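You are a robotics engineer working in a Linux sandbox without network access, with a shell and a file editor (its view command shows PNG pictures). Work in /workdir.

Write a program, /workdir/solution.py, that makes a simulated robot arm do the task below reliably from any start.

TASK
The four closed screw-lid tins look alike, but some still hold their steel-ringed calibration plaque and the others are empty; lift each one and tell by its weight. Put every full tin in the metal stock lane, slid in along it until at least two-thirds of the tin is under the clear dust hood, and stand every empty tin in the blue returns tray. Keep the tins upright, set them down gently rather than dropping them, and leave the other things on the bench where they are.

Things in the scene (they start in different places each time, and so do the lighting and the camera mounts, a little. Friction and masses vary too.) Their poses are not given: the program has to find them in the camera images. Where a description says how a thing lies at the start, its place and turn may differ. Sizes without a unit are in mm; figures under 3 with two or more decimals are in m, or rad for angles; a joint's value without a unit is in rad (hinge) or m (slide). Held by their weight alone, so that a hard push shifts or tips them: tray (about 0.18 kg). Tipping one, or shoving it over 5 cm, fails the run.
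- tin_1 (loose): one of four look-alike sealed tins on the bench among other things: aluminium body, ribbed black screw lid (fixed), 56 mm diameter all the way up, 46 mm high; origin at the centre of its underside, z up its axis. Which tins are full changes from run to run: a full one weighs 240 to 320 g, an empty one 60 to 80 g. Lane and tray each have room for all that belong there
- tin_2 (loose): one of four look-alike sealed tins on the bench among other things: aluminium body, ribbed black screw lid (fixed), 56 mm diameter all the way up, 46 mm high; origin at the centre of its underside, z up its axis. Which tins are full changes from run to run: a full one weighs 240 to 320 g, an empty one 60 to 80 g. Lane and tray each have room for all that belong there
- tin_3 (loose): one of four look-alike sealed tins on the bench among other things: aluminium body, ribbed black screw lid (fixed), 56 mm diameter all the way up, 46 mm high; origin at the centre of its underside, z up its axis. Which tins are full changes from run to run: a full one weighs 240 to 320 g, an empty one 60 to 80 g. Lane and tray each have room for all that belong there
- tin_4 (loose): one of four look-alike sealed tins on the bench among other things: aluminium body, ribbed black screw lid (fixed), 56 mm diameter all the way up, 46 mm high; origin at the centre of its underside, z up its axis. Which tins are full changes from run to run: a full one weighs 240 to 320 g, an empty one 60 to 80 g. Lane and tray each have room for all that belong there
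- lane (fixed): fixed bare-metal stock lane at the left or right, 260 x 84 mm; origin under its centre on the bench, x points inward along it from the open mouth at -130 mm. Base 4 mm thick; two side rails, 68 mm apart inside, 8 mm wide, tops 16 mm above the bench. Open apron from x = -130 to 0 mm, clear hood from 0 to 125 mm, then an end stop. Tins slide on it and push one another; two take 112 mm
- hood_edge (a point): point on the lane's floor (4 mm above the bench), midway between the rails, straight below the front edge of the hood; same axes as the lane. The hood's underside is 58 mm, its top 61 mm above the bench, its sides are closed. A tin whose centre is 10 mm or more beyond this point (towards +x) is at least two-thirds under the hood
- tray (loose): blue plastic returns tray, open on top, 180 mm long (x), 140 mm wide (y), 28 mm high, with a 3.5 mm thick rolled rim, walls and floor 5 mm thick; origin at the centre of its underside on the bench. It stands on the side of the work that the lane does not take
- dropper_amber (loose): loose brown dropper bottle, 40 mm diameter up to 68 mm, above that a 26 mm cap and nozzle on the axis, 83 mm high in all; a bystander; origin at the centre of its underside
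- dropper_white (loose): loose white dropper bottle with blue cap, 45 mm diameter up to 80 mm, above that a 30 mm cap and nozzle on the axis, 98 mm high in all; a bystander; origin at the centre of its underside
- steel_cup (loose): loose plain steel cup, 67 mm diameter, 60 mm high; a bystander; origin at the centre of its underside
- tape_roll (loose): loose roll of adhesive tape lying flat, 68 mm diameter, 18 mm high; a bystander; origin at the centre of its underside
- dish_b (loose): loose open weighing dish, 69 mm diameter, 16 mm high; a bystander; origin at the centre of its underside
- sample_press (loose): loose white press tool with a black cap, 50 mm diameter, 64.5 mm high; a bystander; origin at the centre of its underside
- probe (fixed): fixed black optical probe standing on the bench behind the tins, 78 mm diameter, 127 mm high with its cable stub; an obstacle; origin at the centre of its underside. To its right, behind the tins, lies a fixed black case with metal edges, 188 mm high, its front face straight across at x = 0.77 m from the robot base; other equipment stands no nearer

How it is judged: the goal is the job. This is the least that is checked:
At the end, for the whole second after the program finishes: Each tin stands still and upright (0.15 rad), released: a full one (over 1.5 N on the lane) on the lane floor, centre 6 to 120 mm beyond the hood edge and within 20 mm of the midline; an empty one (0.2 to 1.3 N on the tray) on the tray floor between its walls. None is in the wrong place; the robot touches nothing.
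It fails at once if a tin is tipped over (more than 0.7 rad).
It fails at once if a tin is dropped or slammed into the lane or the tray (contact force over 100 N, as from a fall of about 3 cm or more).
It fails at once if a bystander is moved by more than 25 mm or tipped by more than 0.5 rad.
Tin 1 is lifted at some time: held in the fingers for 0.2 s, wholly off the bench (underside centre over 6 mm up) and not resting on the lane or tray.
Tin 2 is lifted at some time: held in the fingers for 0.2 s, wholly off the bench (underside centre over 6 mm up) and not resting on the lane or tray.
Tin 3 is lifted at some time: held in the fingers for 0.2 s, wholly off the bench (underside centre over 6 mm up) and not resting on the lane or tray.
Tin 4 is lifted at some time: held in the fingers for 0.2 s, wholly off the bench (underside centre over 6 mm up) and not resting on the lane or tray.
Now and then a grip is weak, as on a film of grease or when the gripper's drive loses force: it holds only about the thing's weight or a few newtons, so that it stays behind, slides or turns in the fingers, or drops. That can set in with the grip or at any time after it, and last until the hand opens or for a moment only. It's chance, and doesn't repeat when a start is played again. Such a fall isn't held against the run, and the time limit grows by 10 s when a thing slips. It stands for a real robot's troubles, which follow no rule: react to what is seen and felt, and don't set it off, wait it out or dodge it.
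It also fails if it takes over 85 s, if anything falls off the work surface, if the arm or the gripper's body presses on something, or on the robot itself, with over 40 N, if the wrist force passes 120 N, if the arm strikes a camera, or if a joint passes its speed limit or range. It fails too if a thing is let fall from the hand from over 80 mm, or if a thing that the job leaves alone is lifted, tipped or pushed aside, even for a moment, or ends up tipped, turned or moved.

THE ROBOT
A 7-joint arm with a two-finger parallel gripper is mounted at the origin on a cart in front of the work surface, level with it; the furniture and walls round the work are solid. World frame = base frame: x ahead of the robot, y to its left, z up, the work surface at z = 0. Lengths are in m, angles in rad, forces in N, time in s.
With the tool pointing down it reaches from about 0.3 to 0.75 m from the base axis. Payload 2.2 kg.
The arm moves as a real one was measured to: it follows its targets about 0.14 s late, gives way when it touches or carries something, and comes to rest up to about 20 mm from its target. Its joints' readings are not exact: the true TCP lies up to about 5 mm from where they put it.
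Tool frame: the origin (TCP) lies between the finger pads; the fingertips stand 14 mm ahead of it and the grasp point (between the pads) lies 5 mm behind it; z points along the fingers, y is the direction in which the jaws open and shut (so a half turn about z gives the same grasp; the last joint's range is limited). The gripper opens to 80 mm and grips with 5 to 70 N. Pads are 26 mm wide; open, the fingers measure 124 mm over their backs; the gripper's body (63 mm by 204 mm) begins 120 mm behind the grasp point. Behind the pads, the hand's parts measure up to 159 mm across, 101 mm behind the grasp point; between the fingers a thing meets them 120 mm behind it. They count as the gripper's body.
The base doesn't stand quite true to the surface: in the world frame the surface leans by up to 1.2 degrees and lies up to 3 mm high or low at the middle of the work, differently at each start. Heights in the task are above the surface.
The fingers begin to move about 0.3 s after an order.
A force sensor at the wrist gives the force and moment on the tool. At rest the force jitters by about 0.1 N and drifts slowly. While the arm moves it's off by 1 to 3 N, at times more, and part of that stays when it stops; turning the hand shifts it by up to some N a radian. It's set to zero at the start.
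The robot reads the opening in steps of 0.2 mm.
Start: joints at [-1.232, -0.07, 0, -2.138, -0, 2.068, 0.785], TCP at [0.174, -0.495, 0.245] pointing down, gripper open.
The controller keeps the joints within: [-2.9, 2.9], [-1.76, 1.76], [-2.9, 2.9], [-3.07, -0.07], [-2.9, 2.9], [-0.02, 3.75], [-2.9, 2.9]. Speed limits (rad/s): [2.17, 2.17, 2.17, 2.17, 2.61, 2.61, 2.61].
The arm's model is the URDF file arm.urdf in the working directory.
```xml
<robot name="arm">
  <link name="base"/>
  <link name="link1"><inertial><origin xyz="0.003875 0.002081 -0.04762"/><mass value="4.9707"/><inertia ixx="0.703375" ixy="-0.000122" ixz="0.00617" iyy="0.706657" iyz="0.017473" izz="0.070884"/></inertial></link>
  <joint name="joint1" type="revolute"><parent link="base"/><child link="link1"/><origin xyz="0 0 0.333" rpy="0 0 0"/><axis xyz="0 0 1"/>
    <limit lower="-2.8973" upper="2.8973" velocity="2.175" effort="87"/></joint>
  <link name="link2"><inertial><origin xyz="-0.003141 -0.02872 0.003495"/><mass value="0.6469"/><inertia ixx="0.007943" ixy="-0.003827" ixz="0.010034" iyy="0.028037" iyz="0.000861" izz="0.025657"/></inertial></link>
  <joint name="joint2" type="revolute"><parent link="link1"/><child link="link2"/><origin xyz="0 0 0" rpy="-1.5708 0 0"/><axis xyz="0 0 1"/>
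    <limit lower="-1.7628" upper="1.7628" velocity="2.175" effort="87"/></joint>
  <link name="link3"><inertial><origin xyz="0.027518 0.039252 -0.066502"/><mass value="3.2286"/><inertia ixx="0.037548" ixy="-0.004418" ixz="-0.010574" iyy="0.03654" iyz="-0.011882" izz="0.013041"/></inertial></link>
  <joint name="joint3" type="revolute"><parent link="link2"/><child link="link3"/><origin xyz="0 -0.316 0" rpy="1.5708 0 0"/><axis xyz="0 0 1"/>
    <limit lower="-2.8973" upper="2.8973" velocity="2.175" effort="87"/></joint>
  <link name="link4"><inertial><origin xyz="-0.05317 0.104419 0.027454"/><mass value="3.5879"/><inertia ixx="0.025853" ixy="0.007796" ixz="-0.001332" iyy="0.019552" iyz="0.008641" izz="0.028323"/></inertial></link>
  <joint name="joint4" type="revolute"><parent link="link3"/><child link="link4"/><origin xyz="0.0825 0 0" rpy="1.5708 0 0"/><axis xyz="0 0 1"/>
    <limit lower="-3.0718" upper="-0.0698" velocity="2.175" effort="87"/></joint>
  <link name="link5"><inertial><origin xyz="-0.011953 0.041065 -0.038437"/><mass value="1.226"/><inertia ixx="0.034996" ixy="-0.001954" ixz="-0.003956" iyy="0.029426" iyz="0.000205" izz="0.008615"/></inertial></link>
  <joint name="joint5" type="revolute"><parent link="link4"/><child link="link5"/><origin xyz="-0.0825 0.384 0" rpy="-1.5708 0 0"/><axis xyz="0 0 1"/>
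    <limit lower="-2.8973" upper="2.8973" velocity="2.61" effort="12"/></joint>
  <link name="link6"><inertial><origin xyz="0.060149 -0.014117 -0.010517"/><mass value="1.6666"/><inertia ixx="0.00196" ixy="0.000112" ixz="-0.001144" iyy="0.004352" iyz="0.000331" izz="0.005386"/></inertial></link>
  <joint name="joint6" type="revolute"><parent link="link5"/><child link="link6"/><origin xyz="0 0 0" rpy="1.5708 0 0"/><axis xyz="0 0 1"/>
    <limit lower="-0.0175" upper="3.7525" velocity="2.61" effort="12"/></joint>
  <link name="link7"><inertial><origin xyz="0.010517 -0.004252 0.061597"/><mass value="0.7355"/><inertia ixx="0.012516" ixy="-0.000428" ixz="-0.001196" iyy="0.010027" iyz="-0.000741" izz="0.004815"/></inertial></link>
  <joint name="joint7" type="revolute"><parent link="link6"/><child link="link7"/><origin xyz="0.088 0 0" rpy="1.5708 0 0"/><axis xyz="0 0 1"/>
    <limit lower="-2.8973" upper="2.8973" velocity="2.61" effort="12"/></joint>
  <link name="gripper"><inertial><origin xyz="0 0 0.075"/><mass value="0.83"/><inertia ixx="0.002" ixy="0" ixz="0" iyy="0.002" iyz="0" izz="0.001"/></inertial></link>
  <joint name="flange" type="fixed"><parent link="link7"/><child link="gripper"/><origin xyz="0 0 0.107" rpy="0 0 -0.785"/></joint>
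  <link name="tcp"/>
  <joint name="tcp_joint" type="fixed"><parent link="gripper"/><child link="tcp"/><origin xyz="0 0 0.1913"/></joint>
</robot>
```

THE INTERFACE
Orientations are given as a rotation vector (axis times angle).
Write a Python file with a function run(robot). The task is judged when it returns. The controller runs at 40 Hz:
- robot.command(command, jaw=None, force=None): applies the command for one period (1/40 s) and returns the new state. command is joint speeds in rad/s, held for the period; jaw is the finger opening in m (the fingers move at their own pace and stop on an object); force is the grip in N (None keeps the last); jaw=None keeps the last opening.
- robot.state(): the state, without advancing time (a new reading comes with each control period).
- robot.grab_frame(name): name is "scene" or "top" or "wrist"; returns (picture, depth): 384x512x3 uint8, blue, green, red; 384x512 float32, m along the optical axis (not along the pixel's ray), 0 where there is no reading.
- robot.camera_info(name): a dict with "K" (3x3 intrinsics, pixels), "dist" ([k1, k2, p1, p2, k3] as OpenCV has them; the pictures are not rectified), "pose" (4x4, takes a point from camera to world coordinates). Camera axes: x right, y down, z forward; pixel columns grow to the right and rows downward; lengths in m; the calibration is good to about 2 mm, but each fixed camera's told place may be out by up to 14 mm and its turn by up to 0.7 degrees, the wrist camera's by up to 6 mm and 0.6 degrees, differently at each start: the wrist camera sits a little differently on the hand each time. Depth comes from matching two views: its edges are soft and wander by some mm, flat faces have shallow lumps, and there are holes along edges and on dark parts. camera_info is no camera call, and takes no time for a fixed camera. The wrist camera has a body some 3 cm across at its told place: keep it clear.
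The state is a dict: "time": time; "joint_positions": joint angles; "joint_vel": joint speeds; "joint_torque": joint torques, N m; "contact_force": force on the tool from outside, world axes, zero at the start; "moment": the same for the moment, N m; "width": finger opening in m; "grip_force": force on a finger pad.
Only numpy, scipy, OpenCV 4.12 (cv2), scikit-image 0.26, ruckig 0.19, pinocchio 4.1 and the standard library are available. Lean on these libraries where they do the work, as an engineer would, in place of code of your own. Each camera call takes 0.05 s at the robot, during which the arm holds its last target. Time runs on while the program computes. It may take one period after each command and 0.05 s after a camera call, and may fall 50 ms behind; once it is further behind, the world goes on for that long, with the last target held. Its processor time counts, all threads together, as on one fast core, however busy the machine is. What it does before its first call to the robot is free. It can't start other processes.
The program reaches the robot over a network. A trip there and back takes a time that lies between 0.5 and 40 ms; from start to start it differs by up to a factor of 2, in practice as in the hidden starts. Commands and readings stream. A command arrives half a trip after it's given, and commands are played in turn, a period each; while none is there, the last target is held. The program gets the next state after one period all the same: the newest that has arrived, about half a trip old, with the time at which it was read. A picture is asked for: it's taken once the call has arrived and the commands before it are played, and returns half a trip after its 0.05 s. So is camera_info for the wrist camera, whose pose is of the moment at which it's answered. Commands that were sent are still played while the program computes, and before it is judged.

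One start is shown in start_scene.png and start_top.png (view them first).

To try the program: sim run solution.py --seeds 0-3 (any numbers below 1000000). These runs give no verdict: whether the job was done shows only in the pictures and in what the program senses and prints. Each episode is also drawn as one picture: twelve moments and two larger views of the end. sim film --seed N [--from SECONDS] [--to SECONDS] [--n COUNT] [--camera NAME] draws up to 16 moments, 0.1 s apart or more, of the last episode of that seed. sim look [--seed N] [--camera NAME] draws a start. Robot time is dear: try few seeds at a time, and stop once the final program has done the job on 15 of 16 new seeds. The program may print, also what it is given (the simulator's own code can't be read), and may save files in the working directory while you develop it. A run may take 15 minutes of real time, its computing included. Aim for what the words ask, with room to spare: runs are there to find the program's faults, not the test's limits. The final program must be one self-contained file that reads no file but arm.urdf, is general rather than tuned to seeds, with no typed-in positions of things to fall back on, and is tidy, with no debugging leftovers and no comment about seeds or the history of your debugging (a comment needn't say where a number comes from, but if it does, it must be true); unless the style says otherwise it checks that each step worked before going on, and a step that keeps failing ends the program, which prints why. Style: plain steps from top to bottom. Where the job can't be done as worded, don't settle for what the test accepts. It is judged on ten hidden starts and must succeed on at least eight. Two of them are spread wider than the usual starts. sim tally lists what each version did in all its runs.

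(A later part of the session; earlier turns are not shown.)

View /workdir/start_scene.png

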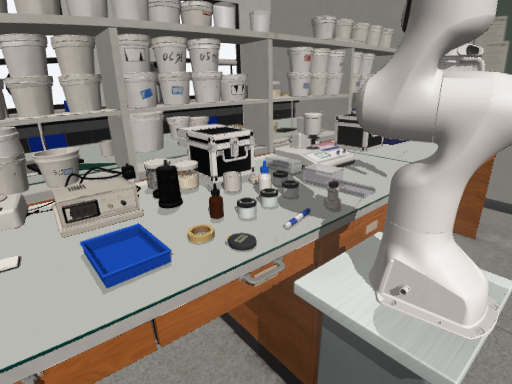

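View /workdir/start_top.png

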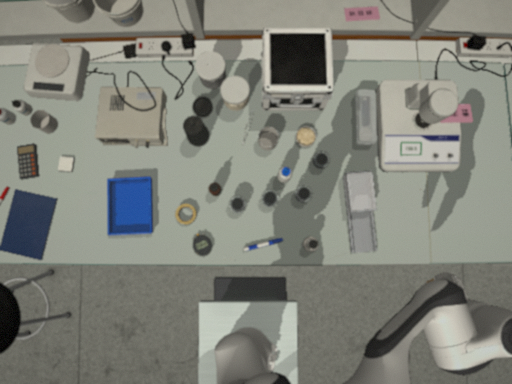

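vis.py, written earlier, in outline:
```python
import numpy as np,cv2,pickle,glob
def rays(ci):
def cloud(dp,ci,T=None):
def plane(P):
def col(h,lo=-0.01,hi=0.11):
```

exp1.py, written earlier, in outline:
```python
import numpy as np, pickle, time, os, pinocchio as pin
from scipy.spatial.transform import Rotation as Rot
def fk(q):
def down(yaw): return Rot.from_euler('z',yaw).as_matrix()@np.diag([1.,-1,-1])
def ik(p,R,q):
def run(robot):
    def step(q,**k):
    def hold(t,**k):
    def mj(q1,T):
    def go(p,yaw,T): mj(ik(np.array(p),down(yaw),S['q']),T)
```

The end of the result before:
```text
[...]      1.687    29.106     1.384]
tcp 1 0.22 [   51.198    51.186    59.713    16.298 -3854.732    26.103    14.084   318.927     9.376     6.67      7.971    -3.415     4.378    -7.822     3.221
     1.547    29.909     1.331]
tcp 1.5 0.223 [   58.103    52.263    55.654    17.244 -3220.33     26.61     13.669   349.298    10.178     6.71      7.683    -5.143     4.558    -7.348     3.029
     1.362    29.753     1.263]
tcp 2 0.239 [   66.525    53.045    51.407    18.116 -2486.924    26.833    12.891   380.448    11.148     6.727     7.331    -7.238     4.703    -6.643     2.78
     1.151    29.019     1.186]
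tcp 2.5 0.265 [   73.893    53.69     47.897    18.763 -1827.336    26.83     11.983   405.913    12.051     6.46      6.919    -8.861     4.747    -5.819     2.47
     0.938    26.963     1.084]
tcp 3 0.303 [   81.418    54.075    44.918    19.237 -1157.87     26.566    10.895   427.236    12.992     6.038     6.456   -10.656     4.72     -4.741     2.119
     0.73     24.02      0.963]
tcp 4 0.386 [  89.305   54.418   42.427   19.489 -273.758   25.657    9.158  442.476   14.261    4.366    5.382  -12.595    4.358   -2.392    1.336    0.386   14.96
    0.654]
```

```bash
cd /workdir; cat > osim.py <<'E'
import numpy as np,pinocchio as pin
M=pin.buildModelFromUrdf('arm.urdf');D=M.createData();G=M.getFrameId('gripper');F=M.getFrameId('tcp')
Kq=np.array([40,30,50,25,35,25,10.]);Kd=np.array([4,6,5,5,3,2,1.]);Kx=np.array([400]*3+[15]*3);Dx=np.array([37]*3+[2]*3)
class Sim:
    def __init__(s,q,fr=(.45,.95,.45,.7,.3,.45,.35),bias=(0,1.,0,-.8,0,-.1,0),delay=1,arm=0.1,obs=0):
        s.q=np.array(q,float);s.v=np.zeros(7);s.qt=s.q.copy();s.fr=np.array(fr);s.b=np.array(bias);s.Q=[np.zeros(7)]*delay;s.t=0;s.z=np.zeros(7);s.arm=arm;s.load=0;s.obs=obs;s.H=[]
    def state(s):
        return s.H[max(-1-s.obs,-len(s.H))] if s.H else dict(time=s.t,joint_positions=s.q.copy(),joint_vel=s.v.copy(),contact_force=np.zeros(3),width=.08,grip_force=0)
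    def command(s,u,jaw=None,force=None):
        s.Q.append(np.array(u));u=s.Q.pop(0);h=0.0025
        J=pin.computeFrameJacobian(M,D,s.q,G,pin.LOCAL_WORLD_ALIGNED);Mm=pin.crba(M,D,s.q).copy();Mm=np.triu(Mm)+np.triu(Mm,1).T+np.eye(7)*s.arm
        K=np.diag(Kq)+J.T@(Kx[:,None]*J);B=np.diag(Kd)+J.T@(Dx[:,None]*J);Mi=np.linalg.inv(Mm+h*B)
        for i in range(10):
            s.qt=s.qt+u*h
            s.z=np.clip(s.z+s.v*h*s.fr/3e-4,-s.fr,s.fr)
            fz=np.clip(s.z+s.v*15*(abs(s.z)<s.fr),-s.fr,s.fr)
            s.v=s.v+h*Mi@(K@(s.qt-s.q)-B@s.v-fz+s.b-J[2]*s.load);s.q=s.q+h*s.v
        s.t+=.025;s.H.append(dict(time=s.t,joint_positions=s.q.copy(),joint_vel=s.v.copy(),contact_force=np.zeros(3),width=.08,grip_force=0));return s.state()
if __name__=='__main__':
    from vis import *
    from exp1 import fk
    L,P=pickle.load(open(sorted(glob.glob('data/e1*'))[0],'rb'))
    g=lambda k:np.array([l[k] for l in L]);qt=g('qt');q=g('joint_positions');t=g('time')
    s=Sim(qt[0]);Q=[];pr=qt[0]
    for x in qt:Q.append(s.command((x-pr)/.025)['joint_positions']);pr=x
    Q=np.array(Q);qd=np.vstack([qt[:1]]*6+[qt[:-6]]);fp=lambda A:np.array([fk(a)[:3,3] for a in A])*1000
    plot(t,[('real',fp(q)-fp(qd)),('sim',fp(Q)-fp(qd)),('real',q-qd),('sim',Q-qd)],'p0.png')
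E
python3 osim.py
```

View /workdir/p0.png

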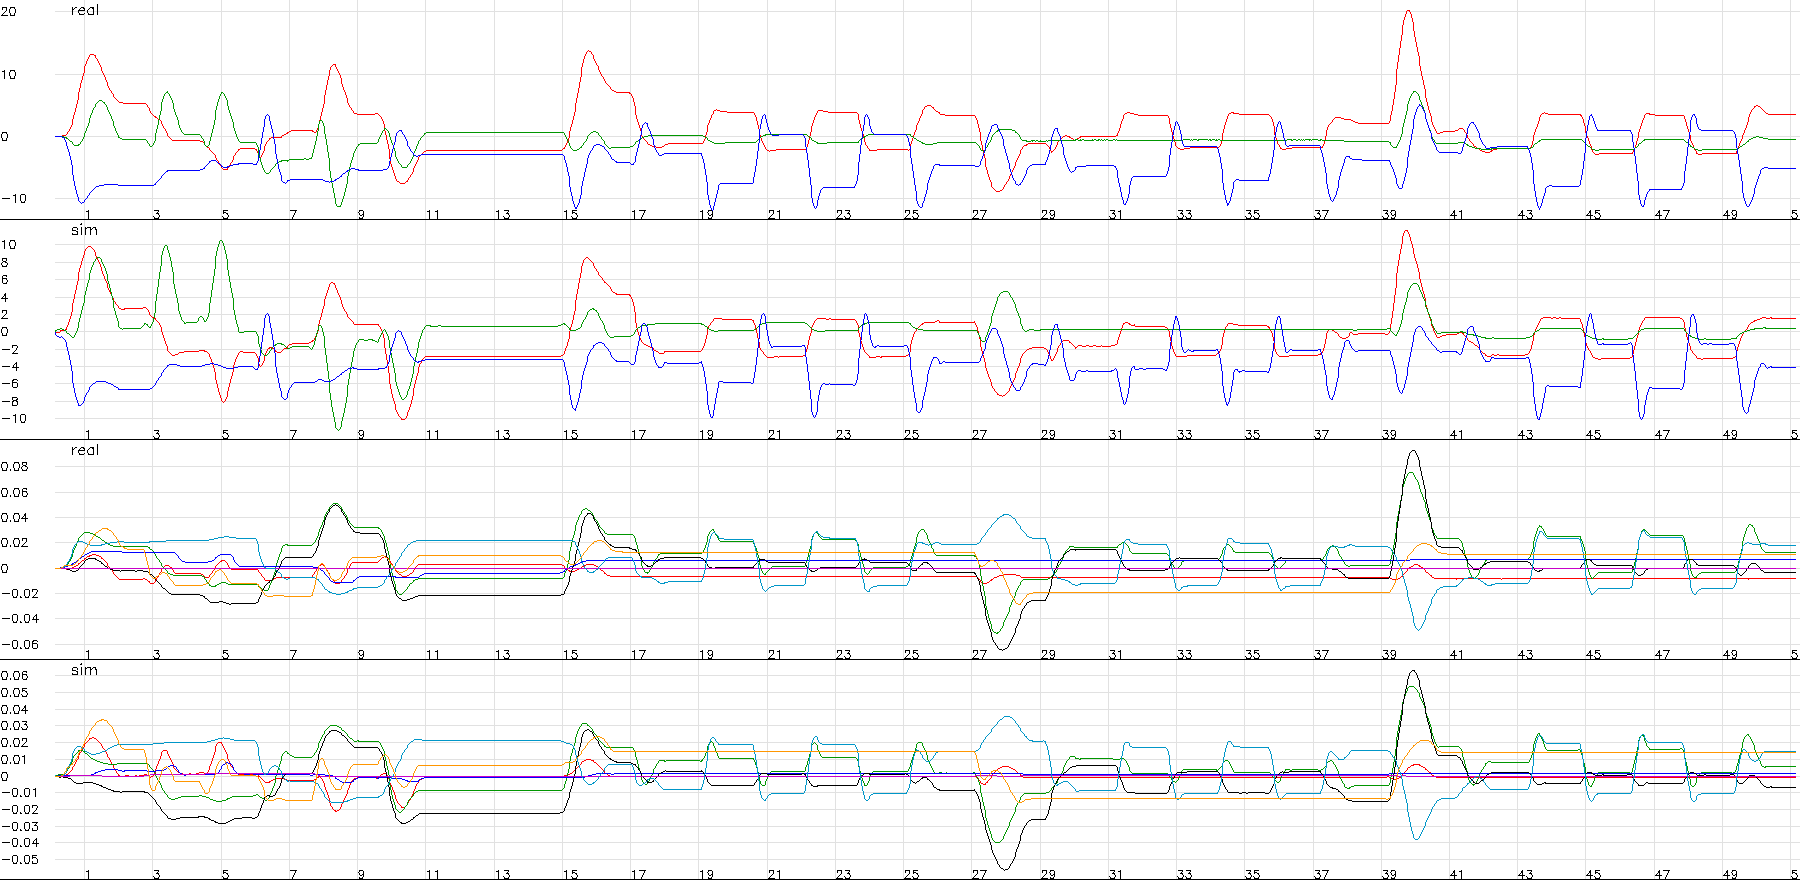

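```bash
cd /workdir; cat > tune.py <<'E'
from osim import *
from exp1 import fk,ik,down
import itertools,sys
from multiprocessing import Pool
q0=ik(np.array([.5,0,.15]),down(0),np.array([0,.2,0,-2.2,0,2.4,.785]))
segs=[([.62,-.1,.14],.5,1.2,.3),([.62,-.1,.035],.5,1.0,.6),([.62,-.1,.065],.5,.5,.5),([.62,-.1,.15],.5,.6,0),([.45,.3,.15],0,1.6,0),([.45,.3,.07],0,.6,.3),([.45,.3,.036],0,.8,.6),([.405,.3,.036],0,.6,.3),([.48,.3,.036],0,1.2,.3)]
ref=[];end=[];p=np.array([.5,0,.15]);y=0;q=q0
for P,Y,T,H in segs:
    n=int(T/.025)
    for i in range(1,n+1):
        s=i/n;s=s**3*(10-15*s+6*s*s);q=ik(p+(P-p)*s,down(y+(Y-y)*s),q);ref.append(q)
    p=np.array(P);y=Y;ref+=[q]*int(H/.025)
    if H:end.append(len(ref)-int(H/.025)+10)
ref=np.array(ref);pr=np.array([fk(x)[:3,3] for x in ref])
def go(a,delay,obs):
    kp,ki,lead,d=a
    s=Sim(q0,fr=(.55,1.2,.55,.9,.4,.5,.35),delay=delay,obs=obs);I=np.zeros(7);qt=q0.copy();Q=[];st=s.state()
    for i,r in enumerate(ref):
        e=ref[max(i-d,0)]-st['joint_positions'];I+=ki*e*.025
        t=r+lead*(r-ref[max(i-1,0)])/.025+kp*e+I
        st=s.command((t-qt)/.025);qt=t;Q.append(s.q.copy())
    return np.array([fk(x)[:3,3] for x in Q])
def cost(a):
    o=[]
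    for dl,ob in((0,0),(1,0),(1,1),(2,1)):
        P=go(a,dl,ob);e=(P-np.vstack([pr[:1]]*a[3]+[pr[:-a[3]]]))*1000
        o.append((np.sqrt((e**2).sum(1).mean()),np.linalg.norm(P[end]-pr[end],axis=1).mean()*1000))
    return np.array(o)
if __name__=='__main__':
    A=list(itertools.product((0.5,1,1.5,2),(3,6,10),(0,.07,.14),(2,3,4,6)))
    R=Pool(4).map(cost,A)
    for i in np.argsort([r.sum() for r in R])[:14]:print(A[i],R[i].round(1).tolist())
    print(cost((0,0,0,6)))
E
OMP_NUM_THREADS=1 python3 tune.py
```

```text
(1, 3, 0.07, 6) [[8.0, 2.3], [7.0, 1.9], [10.0, 2.4], [10.3, 3.2]]
(1, 3, 0.07, 4) [[6.1, 1.7], [6.2, 2.5], [9.8, 3.6], [11.8, 5.1]]
(1, 3, 0, 6) [[5.2, 1.7], [5.7, 2.9], [9.1, 4.3], [11.2, 7.5]]
(1, 6, 0.07, 6) [[6.7, 1.9], [6.3, 2.2], [10.2, 3.3], [12.9, 6.2]]
(1, 3, 0.07, 3) [[5.8, 2.1], [6.7, 3.2], [10.4, 4.6], [13.0, 5.5]]
(0.5, 3, 0.07, 6) [[9.2, 2.9], [8.0, 2.5], [10.5, 2.7], [10.4, 5.2]]
(0.5, 3, 0.07, 4) [[6.8, 2.0], [7.0, 3.2], [10.3, 5.2], [12.0, 8.0]]
(0.5, 6, 0.07, 6) [[7.4, 2.4], [6.9, 3.1], [10.5, 3.8], [13.2, 8.6]]
(1, 3, 0, 4) [[5.6, 3.0], [7.3, 4.4], [10.5, 5.1], [13.7, 7.6]]
(1, 3, 0.07, 2) [[6.0, 2.7], [7.5, 4.0], [11.2, 5.7], [14.4, 6.4]]
(0.5, 3, 0, 6) [[5.8, 2.8], [6.5, 4.8], [9.7, 7.3], [11.7, 10.8]]
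(1, 3, 0.14, 4) [[9.7, 2.9], [9.0, 3.3], [12.4, 4.2], [13.5, 5.8]]
(0.5, 3, 0.07, 3) [[6.6, 2.8], [7.8, 4.4], [11.1, 6.2], [13.5, 9.0]]
(1, 3, 0.14, 3) [[8.7, 2.7], [8.6, 3.5], [12.3, 4.7], [14.3, 6.6]]
[[8.36174327 5.69244911]
 [7.29384331 5.75810482]
 [7.29384331 5.75810482]
 [8.22676564 5.84575363]]
```

```bash
cd /workdir; cat > tune2.py <<'E'
from tune import *
import osim
V=np.gradient(ref,axis=0)/.025;Acc=np.gradient(V,axis=0)/.025
FR=np.array([.5,1.1,.5,.8,.35,.45,.35])
def go(a,delay,obs):
    kp,ki,kd,ff,d=a
    s=Sim(q0,fr=(.55,1.3,.55,.9,.4,.5,.35),delay=delay,obs=obs);I=np.zeros(7);qt=q0.copy();Q=[];st=s.state();sg=np.zeros(7)
    Q0=30
    for i in range(-Q0,len(ref)):
        if i==100: s.load=3
        i=max(i,0);r=ref[i]
        J=pin.computeFrameJacobian(osim.M,osim.D,r,G,pin.LOCAL_WORLD_ALIGNED);K=np.diag(Kq)+J.T@(Kx[:,None]*J);B=np.diag(Kd)+J.T@(Dx[:,None]*J)
        Mm=pin.crba(osim.M,osim.D,r).copy();Mm=np.triu(Mm)+np.triu(Mm,1).T
        e=ref[max(i-d,0)]-st['joint_positions'];I+=ki*e*.025;ev=V[max(i-d,0)]-st['joint_vel']
        if ff>0: f=ff*np.tanh(V[i]/.02)
        else: f=-ff*np.tanh((V[i]+5*e)/.02)
        t=r+np.linalg.solve(K,B@V[i]+Mm@Acc[i]+FR*f)+kp*e+I+kd*ev
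        st=s.command((t-qt)/.025);qt=t;Q.append(s.q.copy())
    return np.array([fk(x)[:3,3] for x in Q[Q0:]])
def cost(a):
    o=[]
    for dl,ob in((0,0),(1,0),(1,1),(2,1)):
        P=go(a,dl,ob);e=(P-np.vstack([pr[:1]]*dl+[pr[:len(pr)-dl]]))*1000
        o.append((np.sqrt((e**2).sum(1).mean()),np.linalg.norm(P[end]-pr[end],axis=1).mean()*1000))
    return np.array(o)
if __name__=='__main__':
    A=list(itertools.product((0,0.5,1),(0,2,4),(0,.05),(0.01,.8,-.5,-.8),(2,3)))
    R=Pool(4).map(cost,A)
    for i in np.argsort([r.sum() for r in R])[:24]:print(A[i],R[i].round(1).tolist())
E
OMP_NUM_THREADS=1 python3 tune2.py
```

```text
(1, 2, 0.05, -0.8, 3) [[6.1, 1.8], [3.4, 1.4], [1.3, 1.0], [3.5, 1.4]]
(1, 2, 0.05, -0.8, 2) [[3.3, 1.4], [1.2, 1.0], [3.3, 1.3], [6.4, 2.4]]
(1, 4, 0.05, -0.8, 3) [[6.8, 1.3], [3.6, 1.0], [1.2, 0.8], [4.0, 1.6]]
(1, 2, 0, -0.8, 3) [[6.2, 1.7], [3.5, 1.4], [1.5, 1.0], [3.9, 1.8]]
(1, 4, 0.05, -0.8, 2) [[3.5, 1.1], [1.0, 0.7], [3.8, 1.3], [7.5, 2.4]]
(1, 2, 0.05, 0.8, 3) [[6.2, 2.3], [3.4, 1.7], [1.3, 1.1], [3.6, 1.8]]
(0.5, 2, 0.05, -0.8, 3) [[5.9, 2.3], [3.3, 1.8], [1.5, 1.2], [3.5, 1.9]]
(1, 2, 0.05, 0.8, 2) [[3.4, 1.6], [1.3, 1.1], [3.4, 1.7], [6.5, 2.6]]
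(1, 2, 0.05, -0.5, 3) [[6.4, 1.9], [3.7, 1.6], [1.8, 1.2], [3.5, 1.5]]
(1, 4, 0.05, -0.5, 3) [[6.9, 1.3], [3.8, 1.1], [1.6, 0.9], [4.1, 1.8]]
(1, 2, 0.05, -0.5, 2) [[3.7, 1.6], [1.7, 1.2], [3.3, 1.5], [6.3, 2.3]]
(0.5, 2, 0.05, -0.8, 2) [[3.3, 1.7], [1.5, 1.2], [3.4, 1.8], [6.1, 2.8]]
(1, 4, 0, -0.8, 3) [[7.0, 1.1], [3.7, 0.9], [1.6, 0.9], [4.8, 1.9]]
(0.5, 4, 0.05, -0.8, 3) [[6.8, 1.9], [3.6, 1.5], [1.3, 0.9], [4.1, 2.1]]
(0.5, 2, 0, -0.8, 3) [[6.1, 2.2], [3.4, 1.9], [1.6, 1.2], [3.8, 1.9]]
(1, 4, 0.05, 0.8, 3) [[6.9, 2.1], [3.6, 1.4], [1.2, 0.9], [4.2, 2.0]]
(1, 2, 0, -0.8, 2) [[3.4, 1.4], [1.3, 0.9], [3.6, 1.6], [7.0, 3.2]]
(1, 2, 0, -0.5, 3) [[6.5, 1.8], [3.8, 1.5], [2.0, 1.2], [4.1, 1.8]]
(1, 4, 0.05, -0.5, 2) [[3.8, 1.1], [1.4, 0.8], [3.8, 1.6], [7.5, 2.6]]
(0.5, 2, 0, -0.8, 2) [[3.4, 1.8], [1.6, 1.1], [3.6, 1.8], [6.7, 2.7]]
(1, 4, 0.05, 0.8, 2) [[3.6, 1.4], [1.1, 0.8], [3.9, 1.9], [7.6, 2.7]]
(1, 2, 0, 0.8, 3) [[6.3, 2.4], [3.5, 1.7], [1.6, 1.3], [4.1, 2.1]]
(0.5, 4, 0, -0.8, 3) [[7.1, 1.4], [3.8, 1.4], [1.6, 1.2], [4.7, 1.9]]
(1, 2, 0, -0.5, 2) [[3.7, 1.5], [1.8, 1.1], [3.7, 1.6], [7.0, 2.8]]
```

```bash
cd /workdir; cat > t1.py <<'E'
from vis import *
from exp1 import *
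np.set_printoptions(precision=4,suppress=True)
R=[]
for i,f in enumerate(sorted(glob.glob('data/e1*'))):
    L,P=pickle.load(open(f,'rb'))
    for k in (1,3,6):
      n,(im,dp),ci,s=P[k]
      X=np.linalg.inv(fk(s['joint_positions']))@ci['pose']
      Q=cloud(dp,ci,X)*1000;near=(dp>0)&(dp<0.23)
      hsv=cv2.cvtColor(im,cv2.COLOR_BGR2HSV);org=(hsv[...,1]>150)&(hsv[...,0]<30)&(hsv[...,0]>12)&(cv2.dilate(near.astype('uint8'),np.ones((9,9)))>0)
      d=rays(ci)@X[:3,:3].T;o=X[:3,3]*1000
      for sg in (1,-1):
        m=near&(abs(Q[...,0]+1)<5)&(abs(Q[...,1]*sg-40)<9)&(Q[...,2]>-85)&(Q[...,2]<0)
        q=Q[m];c=np.polyfit(q[:,2],q[:,1],1)
        m2=near&(Q[...,0]>3)&(abs(Q[...,1]*sg-52)<5)&(Q[...,2]>-85)&(Q[...,2]<-20);q2=Q[m2];c2=np.polyfit(q2[:,2],q2[:,0],1)
        y=np.median(q[:,1]);t=(y-o[1])/d[...,1];W=o+d*t[...,None];mm=org&(t>0)
        W=W[mm];print(i,k,sg,len(q),round(y,1),c,'face',np.median(q2[:,0]).round(1),c2,'back',[W[abs(W[:,2]-z)<4][:,0].min().round(1) for z in (0,-20,-40,-60)],'tip',W[:,2].max().round(1))
    H=np.full((3,150,300),np.nan)
    for j,k in enumerate((2,3,4)):
      n,(im,dp),ci,s=P[k];Q=cloud(dp,ci);ok=cv2.erode((dp>0.3).astype('uint8')|(dp==0),np.ones((9,9)))*(dp>0)>0;Q=Q[ok]
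      c,_=plane(Q[(Q[:,0]>.3)&(Q[:,0]<.8)]);h=Q[:,2]-Q[:,:2]@c[:2]-c[2]
      a=((0.85-Q[:,0])/.004).astype(int);b=((.6-Q[:,1])/.004).astype(int);m=(a>=0)&(a<150)&(b>=0)&(b<300)
      np.fmax.at(H[j],(a[m],b[m]),h[m])
    R.append(np.hstack([col(np.nan_to_num(np.fmax.reduce(H),nan=-1)),col(np.nan_to_num(np.fmin.reduce(H),nan=-1))]))
cv2.imwrite('m.png',cv2.resize(np.vstack(R),None,fx=3,fy=3,interpolation=cv2.INTER_NEAREST))
E
python3 t1.py
```

View /workdir/m.png

```text
0 1 1 1513 36.6 [-0.0038 36.4239] face 9.7 [-0.0142  8.6755] back [np.float64(-15.5), np.float64(-15.1), np.float64(-15.2), np.float64(-14.7)] tip 13.0
0 1 -1 1362 -43.5 [ -0.0037 -43.672 ] face 9.4 [-0.0219  7.9123] back [np.float64(-15.3), np.float64(-15.4), np.float64(-15.6), np.float64(-15.5)] tip 19.7
0 3 1 1483 36.7 [-0.0023 36.5691] face 9.6 [-0.012   8.8286] back [np.float64(-15.2), np.float64(-15.2), np.float64(-15.3), np.float64(-14.9)] tip 12.4
0 3 -1 1380 -43.3 [ -0.0018 -43.4253] face 9.4 [-0.0231  7.8274] back [np.float64(-14.7), np.float64(-15.2), np.float64(-15.2), np.float64(-15.4)] tip 10.3
0 6 1 1493 36.6 [-0.006  36.2807] face 9.6 [-0.014   8.7012] back [np.float64(-15.0), np.float64(-15.0), np.float64(-14.9), np.float64(-14.7)] tip 12.0
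0 6 -1 1397 -43.4 [ -0.003  -43.5079] face 9.4 [-0.0261  7.6554] back [np.float64(-14.8), np.float64(-15.2), np.float64(-15.3), np.float64(-15.4)] tip 10.6
1 1 1 1743 42.6 [-0.0064 42.2345] face 8.8 [-0.0284  6.9109] back [np.float64(-16.5), np.float64(-16.4), np.float64(-16.1), np.float64(-15.5)] tip 13.4
1 1 -1 1117 -37.4 [ -0.0088 -37.8859] face 8.5 [-0.0121  7.6565] back [np.float64(-15.2), np.float64(-15.6), np.float64(-16.1), np.float64(-16.6)] tip 7.5
1 3 1 1743 42.6 [-0.0087 42.1396] face 8.8 [-0.0291  6.8333] back [np.float64(-16.4), np.float64(-16.1), np.float64(-16.1), np.float64(-15.6)] tip 13.4
1 3 -1 1107 -37.3 [ -0.0081 -37.7889] face 8.5 [-0.0146  7.4883] back [np.float64(-15.1), np.float64(-15.5), np.float64(-16.0), np.float64(-16.4)] tip 6.6
1 6 1 1763 42.6 [-0.0069 42.2201] face 8.8 [-0.0299  6.7754] back [np.float64(-17.6), np.float64(-16.0), np.float64(-15.8), np.float64(-15.5)] tip 14.2
1 6 -1 1073 -37.3 [ -0.0093 -37.8194] face 8.4 [-0.0123  7.614 ] back [np.float64(-15.0), np.float64(-15.4), np.float64(-15.9), np.float64(-16.0)] tip 8.0
```

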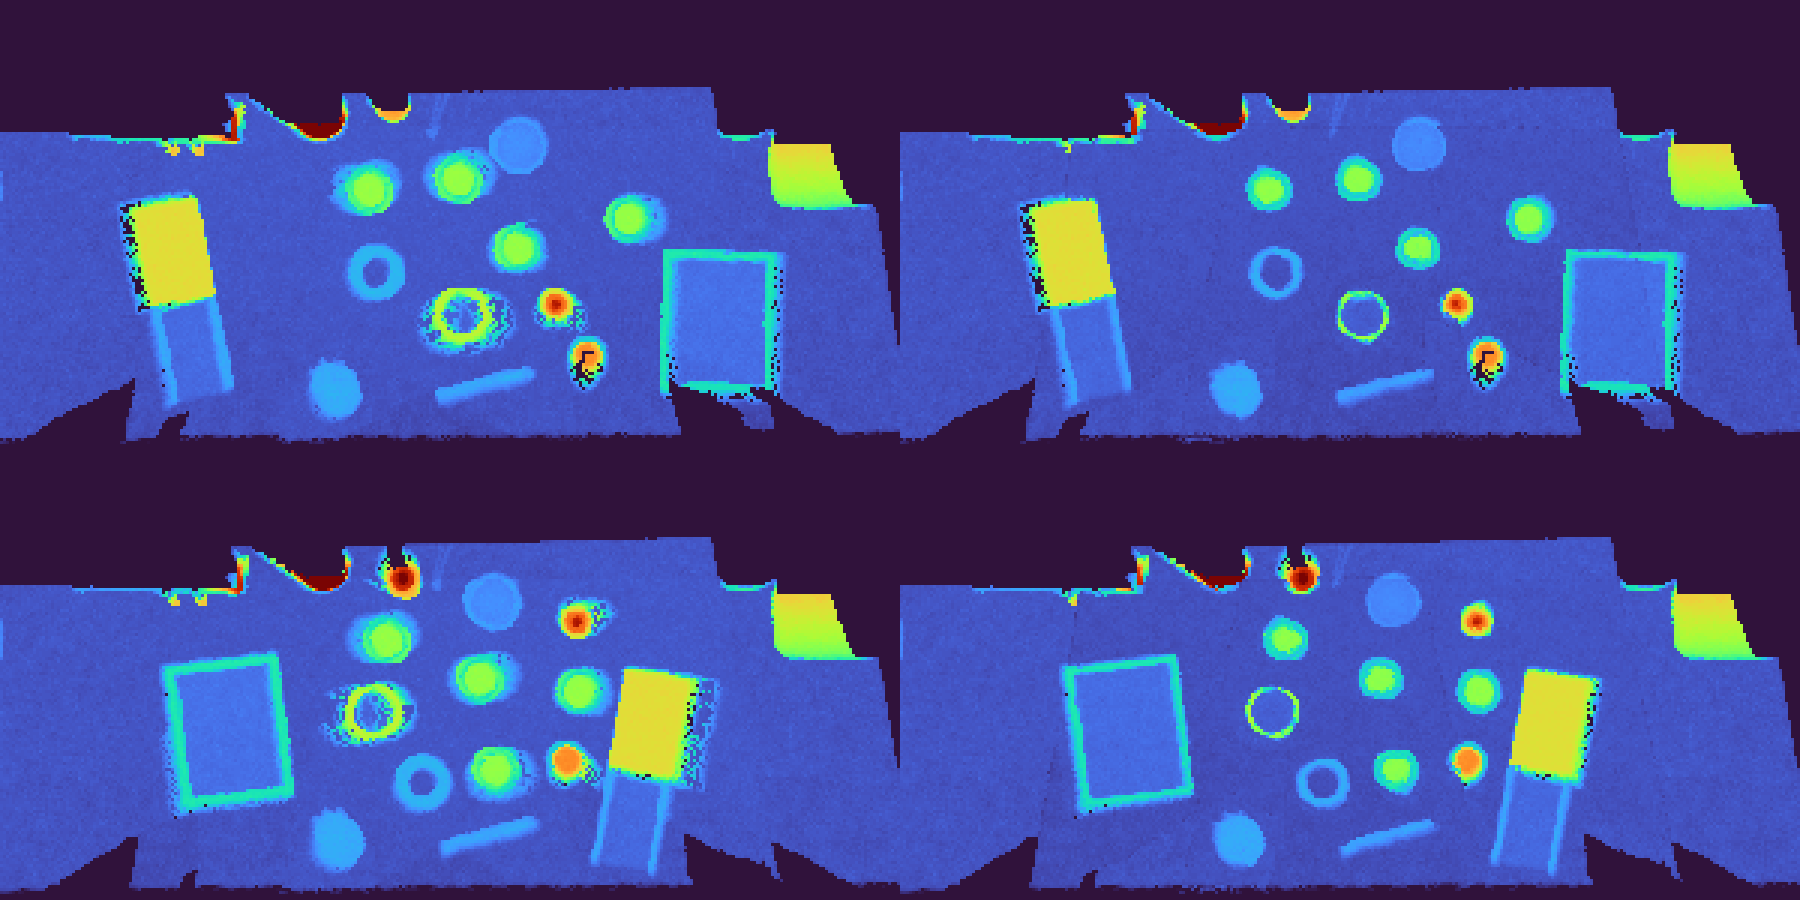

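```bash
cd /workdir; cat > t2.py <<'E'
from vis import *
from exp1 import *
np.set_printoptions(precision=4,suppress=True)
for i,f in enumerate(sorted(glob.glob('data/e1*'))):
    L,P=pickle.load(open(f,'rb'))
    n,(im,dp),ci,s=P[8]
    X=np.linalg.inv(fk(s['joint_positions']))@ci['pose']
    near=(dp>0)&(dp<0.23)
    hsv=cv2.cvtColor(im,cv2.COLOR_BGR2HSV);org=(hsv[...,1]>150)&(hsv[...,0]<30)&(hsv[...,0]>12)&(cv2.dilate(near.astype('uint8'),np.ones((9,9)))>0)
    d=rays(ci)@X[:3,:3].T;o=X[:3,3]*1000
    t=(9.2-o[0])/d[...,0];W=(o+d*t[...,None])[org]
    print('tip',W[:,2].max(),[(z,round(float(np.ptp(W[abs(W[:,2]-z)<2][:,1])/2),1)) for z in range(8,-110,-10)])
    for k in range(2,16):
      n,(im,dp),ci,s=P[k];Q=cloud(dp,ci);m=(dp>0.25)&(Q[...,0]>.3)&(Q[...,0]<.8);c,_=plane(Q[m]);h=Q[...,2]-Q[...,:2]@c[:2]-c[2]
      g=im.max(2);print(k,'bench',np.median(g[m&(abs(h)<.003)]),end=' ')
      for z,lab in((.046,'lid'),(.061,'hood')):
        nn,lb,st,_=cv2.connectedComponentsWithStats(cv2.morphologyEx(((abs(h-z)<.004)&(dp>0)).astype('uint8'),cv2.MORPH_OPEN,np.ones((2,2))))
        for j in range(1,nn):
          if st[j,4]>(400 if z<.05 else 2500):
            r=cv2.minAreaRect(Q[lb==j][:,:2].astype('float32')*1000);print(lab,np.round(r[0],1),np.round(r[1],0),round(np.median(h[lb==j])*1000,1),np.median(g[lb==j]),end=' | ')
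      print()
E
python3 t2.py
```

```text
tip 12.761781537965959 [(8, 5.8), (-2, 11.9), (-12, 17.2), (-22, 21.4), (-32, 25.2), (-42, 29.0), (-52, 32.0), (-62, 35.4), (-72, 40.3), (-82, 38.2), (-92, 39.5), (-102, 40.5)]
2 bench 165.0 lid [ 600.9 -355.5] [ 96. 339.] 46.0 168.0 | lid [576.6 -99.6] [217.  34.] 46.2 41.0 | lid [568.4 -38.9] [325.  34.] 46.5 23.0 | lid [ 551.  -223.9] [35. 68.] 46.1 62.0 | lid [ 526.1 -133.9] [ 34. 120.] 46.2 47.0 | 
3 bench 149.0 lid [600.1  -3.4] [33. 59.] 46.1 55.0 | lid [590.8  63.4] [119.  35.] 46.4 46.0 | lid [ 569.7 -132.6] [274.  36.] 45.8 50.0 | lid [538.5 -52.5] [130.  33.] 45.9 53.0 | 
4 bench 145.0 lid [575.1 111.9] [ 35. 305.] 46.3 38.0 | lid [568.5 174.7] [ 34. 187.] 46.1 50.0 | hood [519.  332.7] [130. 154.] 60.9 151.0 | 
5 bench 140.0 lid [581.6 192.6] [ 36. 232.] 46.5 28.0 | hood [512.7 354. ] [135. 111.] 60.8 145.0 | 
6 bench 161.0 lid [602.8 -13.1] [49. 37.] 46.4 55.0 | lid [594.8  63.3] [122.  36.] 46.3 38.0 | lid [536.6 -52.9] [134.  36.] 46.4 51.0 | 
7 bench 173.0 lid [ 589.  -381.6] [ 62. 230.] 45.7 174.0 | lid [ 554.7 -248.4] [55. 35.] 46.3 56.0 | lid [ 532.9 -172.5] [ 37. 202.] 46.3 24.0 | 
8 bench 172.0 lid [ 588.9 -381.8] [ 63. 230.] 45.8 172.0 | lid [ 554.7 -248.9] [54. 35.] 46.2 56.0 | lid [ 532.7 -172. ] [ 37. 203.] 46.3 24.0 | 
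9 bench 173.0 lid [ 589.1 -380.9] [ 62. 229.] 45.7 173.0 | lid [ 554.7 -248.4] [55. 35.] 46.3 56.0 | lid [ 532.9 -172.9] [ 37. 201.] 46.3 24.0 | 
10 bench 156.0 lid [565.8 -26.7] [120.  34.] 46.2 53.0 | lid [518.9 -89.9] [50. 37.] 46.4 56.0 | lid [ 529.5 -165.8] [ 36. 212.] 46.4 54.0 | 
11 bench 158.0 lid [511.3 -90. ] [37. 53.] 46.4 53.0 | lid [ 543.1 -164.4] [ 35. 222.] 46.3 48.0 | 
12 bench 164.0 lid [ 632.6 -150.7] [287.  36.] 46.5 52.0 | lid [610.1 -12.2] [39. 34.] 46.0 49.0 | 
13 bench 159.0 lid [781.9  -1.7] [125.  70.] 46.2 96.0 | lid [652.5 -12.8] [ 36. 127.] 46.2 35.0 | lid [640.3  43.5] [ 24. 208.] 46.0 12.0 | 
14 bench 155.0 lid [498.4  -3.9] [ 36. 230.] 46.3 48.0 | hood [512.5 257.9] [129. 304.] 60.4 155.0 | 
15 bench 155.0 lid [497.8  -6.3] [ 36. 235.] 46.7 28.0 | 
tip 10.850618134771821 [(8, 4.1), (-2, 9.9), (-12, 15.6), (-22, 19.9), (-32, 24.0), (-42, 27.7), (-52, 30.8), (-62, 33.4), (-72, 39.9), (-82, 37.4), (-92, 38.7), (-102, 39.9)]
2 bench 137.0 lid [ 600.1 -357.9] [ 97. 343.] 46.1 141.0 | lid [ 526.5 -173.2] [37. 36.] 46.4 31.0 | lid [ 472.5 -117.3] [ 35. 187.] 45.9 27.0 | hood [ 484.7 -252.6] [124. 129.] 60.8 149.0 | 
3 bench 148.0 lid [578.4  56.3] [97. 35.] 46.0 36.0 | lid [553.8 -31.7] [72. 35.] 46.2 29.0 | lid [552.5 -99.8] [210.  36.] 46.4 19.0 | lid [483.  -30.8] [184.  35.] 45.6 11.0 | hood [ 497.9 -157.9] [342. 130.] 60.7 156.0 | 
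4 bench 149.0 lid [569.1 160.5] [ 34. 212.] 46.2 23.0 | lid [539.7  92.2] [ 33. 324.] 46.1 20.0 | 
5 bench 167.0 lid [577.7 193.7] [ 31. 228.] 45.8 24.0 | lid [506.7 187.1] [235.  62.] 46.5 98.0 | 
6 bench 155.0 lid [594.4  51. ] [37. 97.] 46.2 37.0 | lid [548.5 -27. ] [73. 36.] 46.4 21.0 | lid [ 555.4 -104.5] [215.  37.] 46.4 22.0 | lid [ 538.4 -131.2] [265.  83.] 47.3 101.0 | lid [484.2 -31.1] [195.  27.] 46.1 12.0 | 
7 bench 137.0 lid [ 588.6 -382.9] [ 63. 232.] 45.7 141.0 | lid [ 536.7 -212.5] [ 35. 120.] 46.2 30.0 | lid [ 479.7 -155. ] [ 36. 262.] 45.7 20.0 | hood [ 479.8 -268.5] [ 85. 135.] 60.5 150.0 | 
8 bench 132.0 lid [ 588.5 -382.9] [ 62. 232.] 45.7 136.0 | lid [ 536.9 -212.6] [ 36. 120.] 46.3 29.0 | lid [ 479.4 -154.7] [ 37. 263.] 46.3 18.0 | hood [ 479.9 -268.1] [ 87. 135.] 60.8 145.0 | 
9 bench 137.0 lid [ 588.2 -382.8] [ 62. 232.] 45.7 141.0 | lid [ 537.1 -212.6] [ 35. 120.] 46.3 30.0 | lid [ 478.9 -154. ] [ 36. 265.] 46.0 19.0 | hood [ 478.2 -268.1] [ 86. 138.] 60.6 150.0 | 
10 bench 143.0 lid [537.8 -44.4] [35. 47.] 46.3 32.0 | lid [ 516.7 -130.7] [ 33. 139.] 46.3 22.0 | lid [456.2 -56.2] [108.  34.] 45.8 26.0 | hood [ 507.7 -195.4] [ 80. 268.] 60.5 151.0 | 
11 bench 152.0 lid [535.5 -43.5] [36. 54.] 46.3 35.0 | lid [ 528. -127.] [ 36. 140.] 46.3 23.0 | lid [453.3 -56.3] [101.  35.] 45.9 13.0 | hood [ 515.6 -198.3] [ 71. 281.] 60.3 158.0 | 
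12 bench 160.0 lid [640.   30.9] [ 30. 184.] 46.1 31.0 | hood [ 588.2 -183.6] [376. 120.] 60.5 169.0 | 
13 bench 162.0 lid [768.4   4.6] [119.  40.] 46.1 86.0 | lid [ 611.6 -114.7] [269.  36.] 46.3 23.0 | lid [645.3  38.1] [ 30. 195.] 46.1 27.0 | 
14 bench 153.0 lid [511.2  25.9] [ 34. 190.] 45.8 24.0 | lid [502.8 -45.6] [ 33. 313.] 45.9 21.0 | lid [443.6   7.5] [190.  35.] 46.2 22.0 | 
15 bench 156.0 lid [428.9   4.7] [199.  36.] 46.7 22.0 |
```

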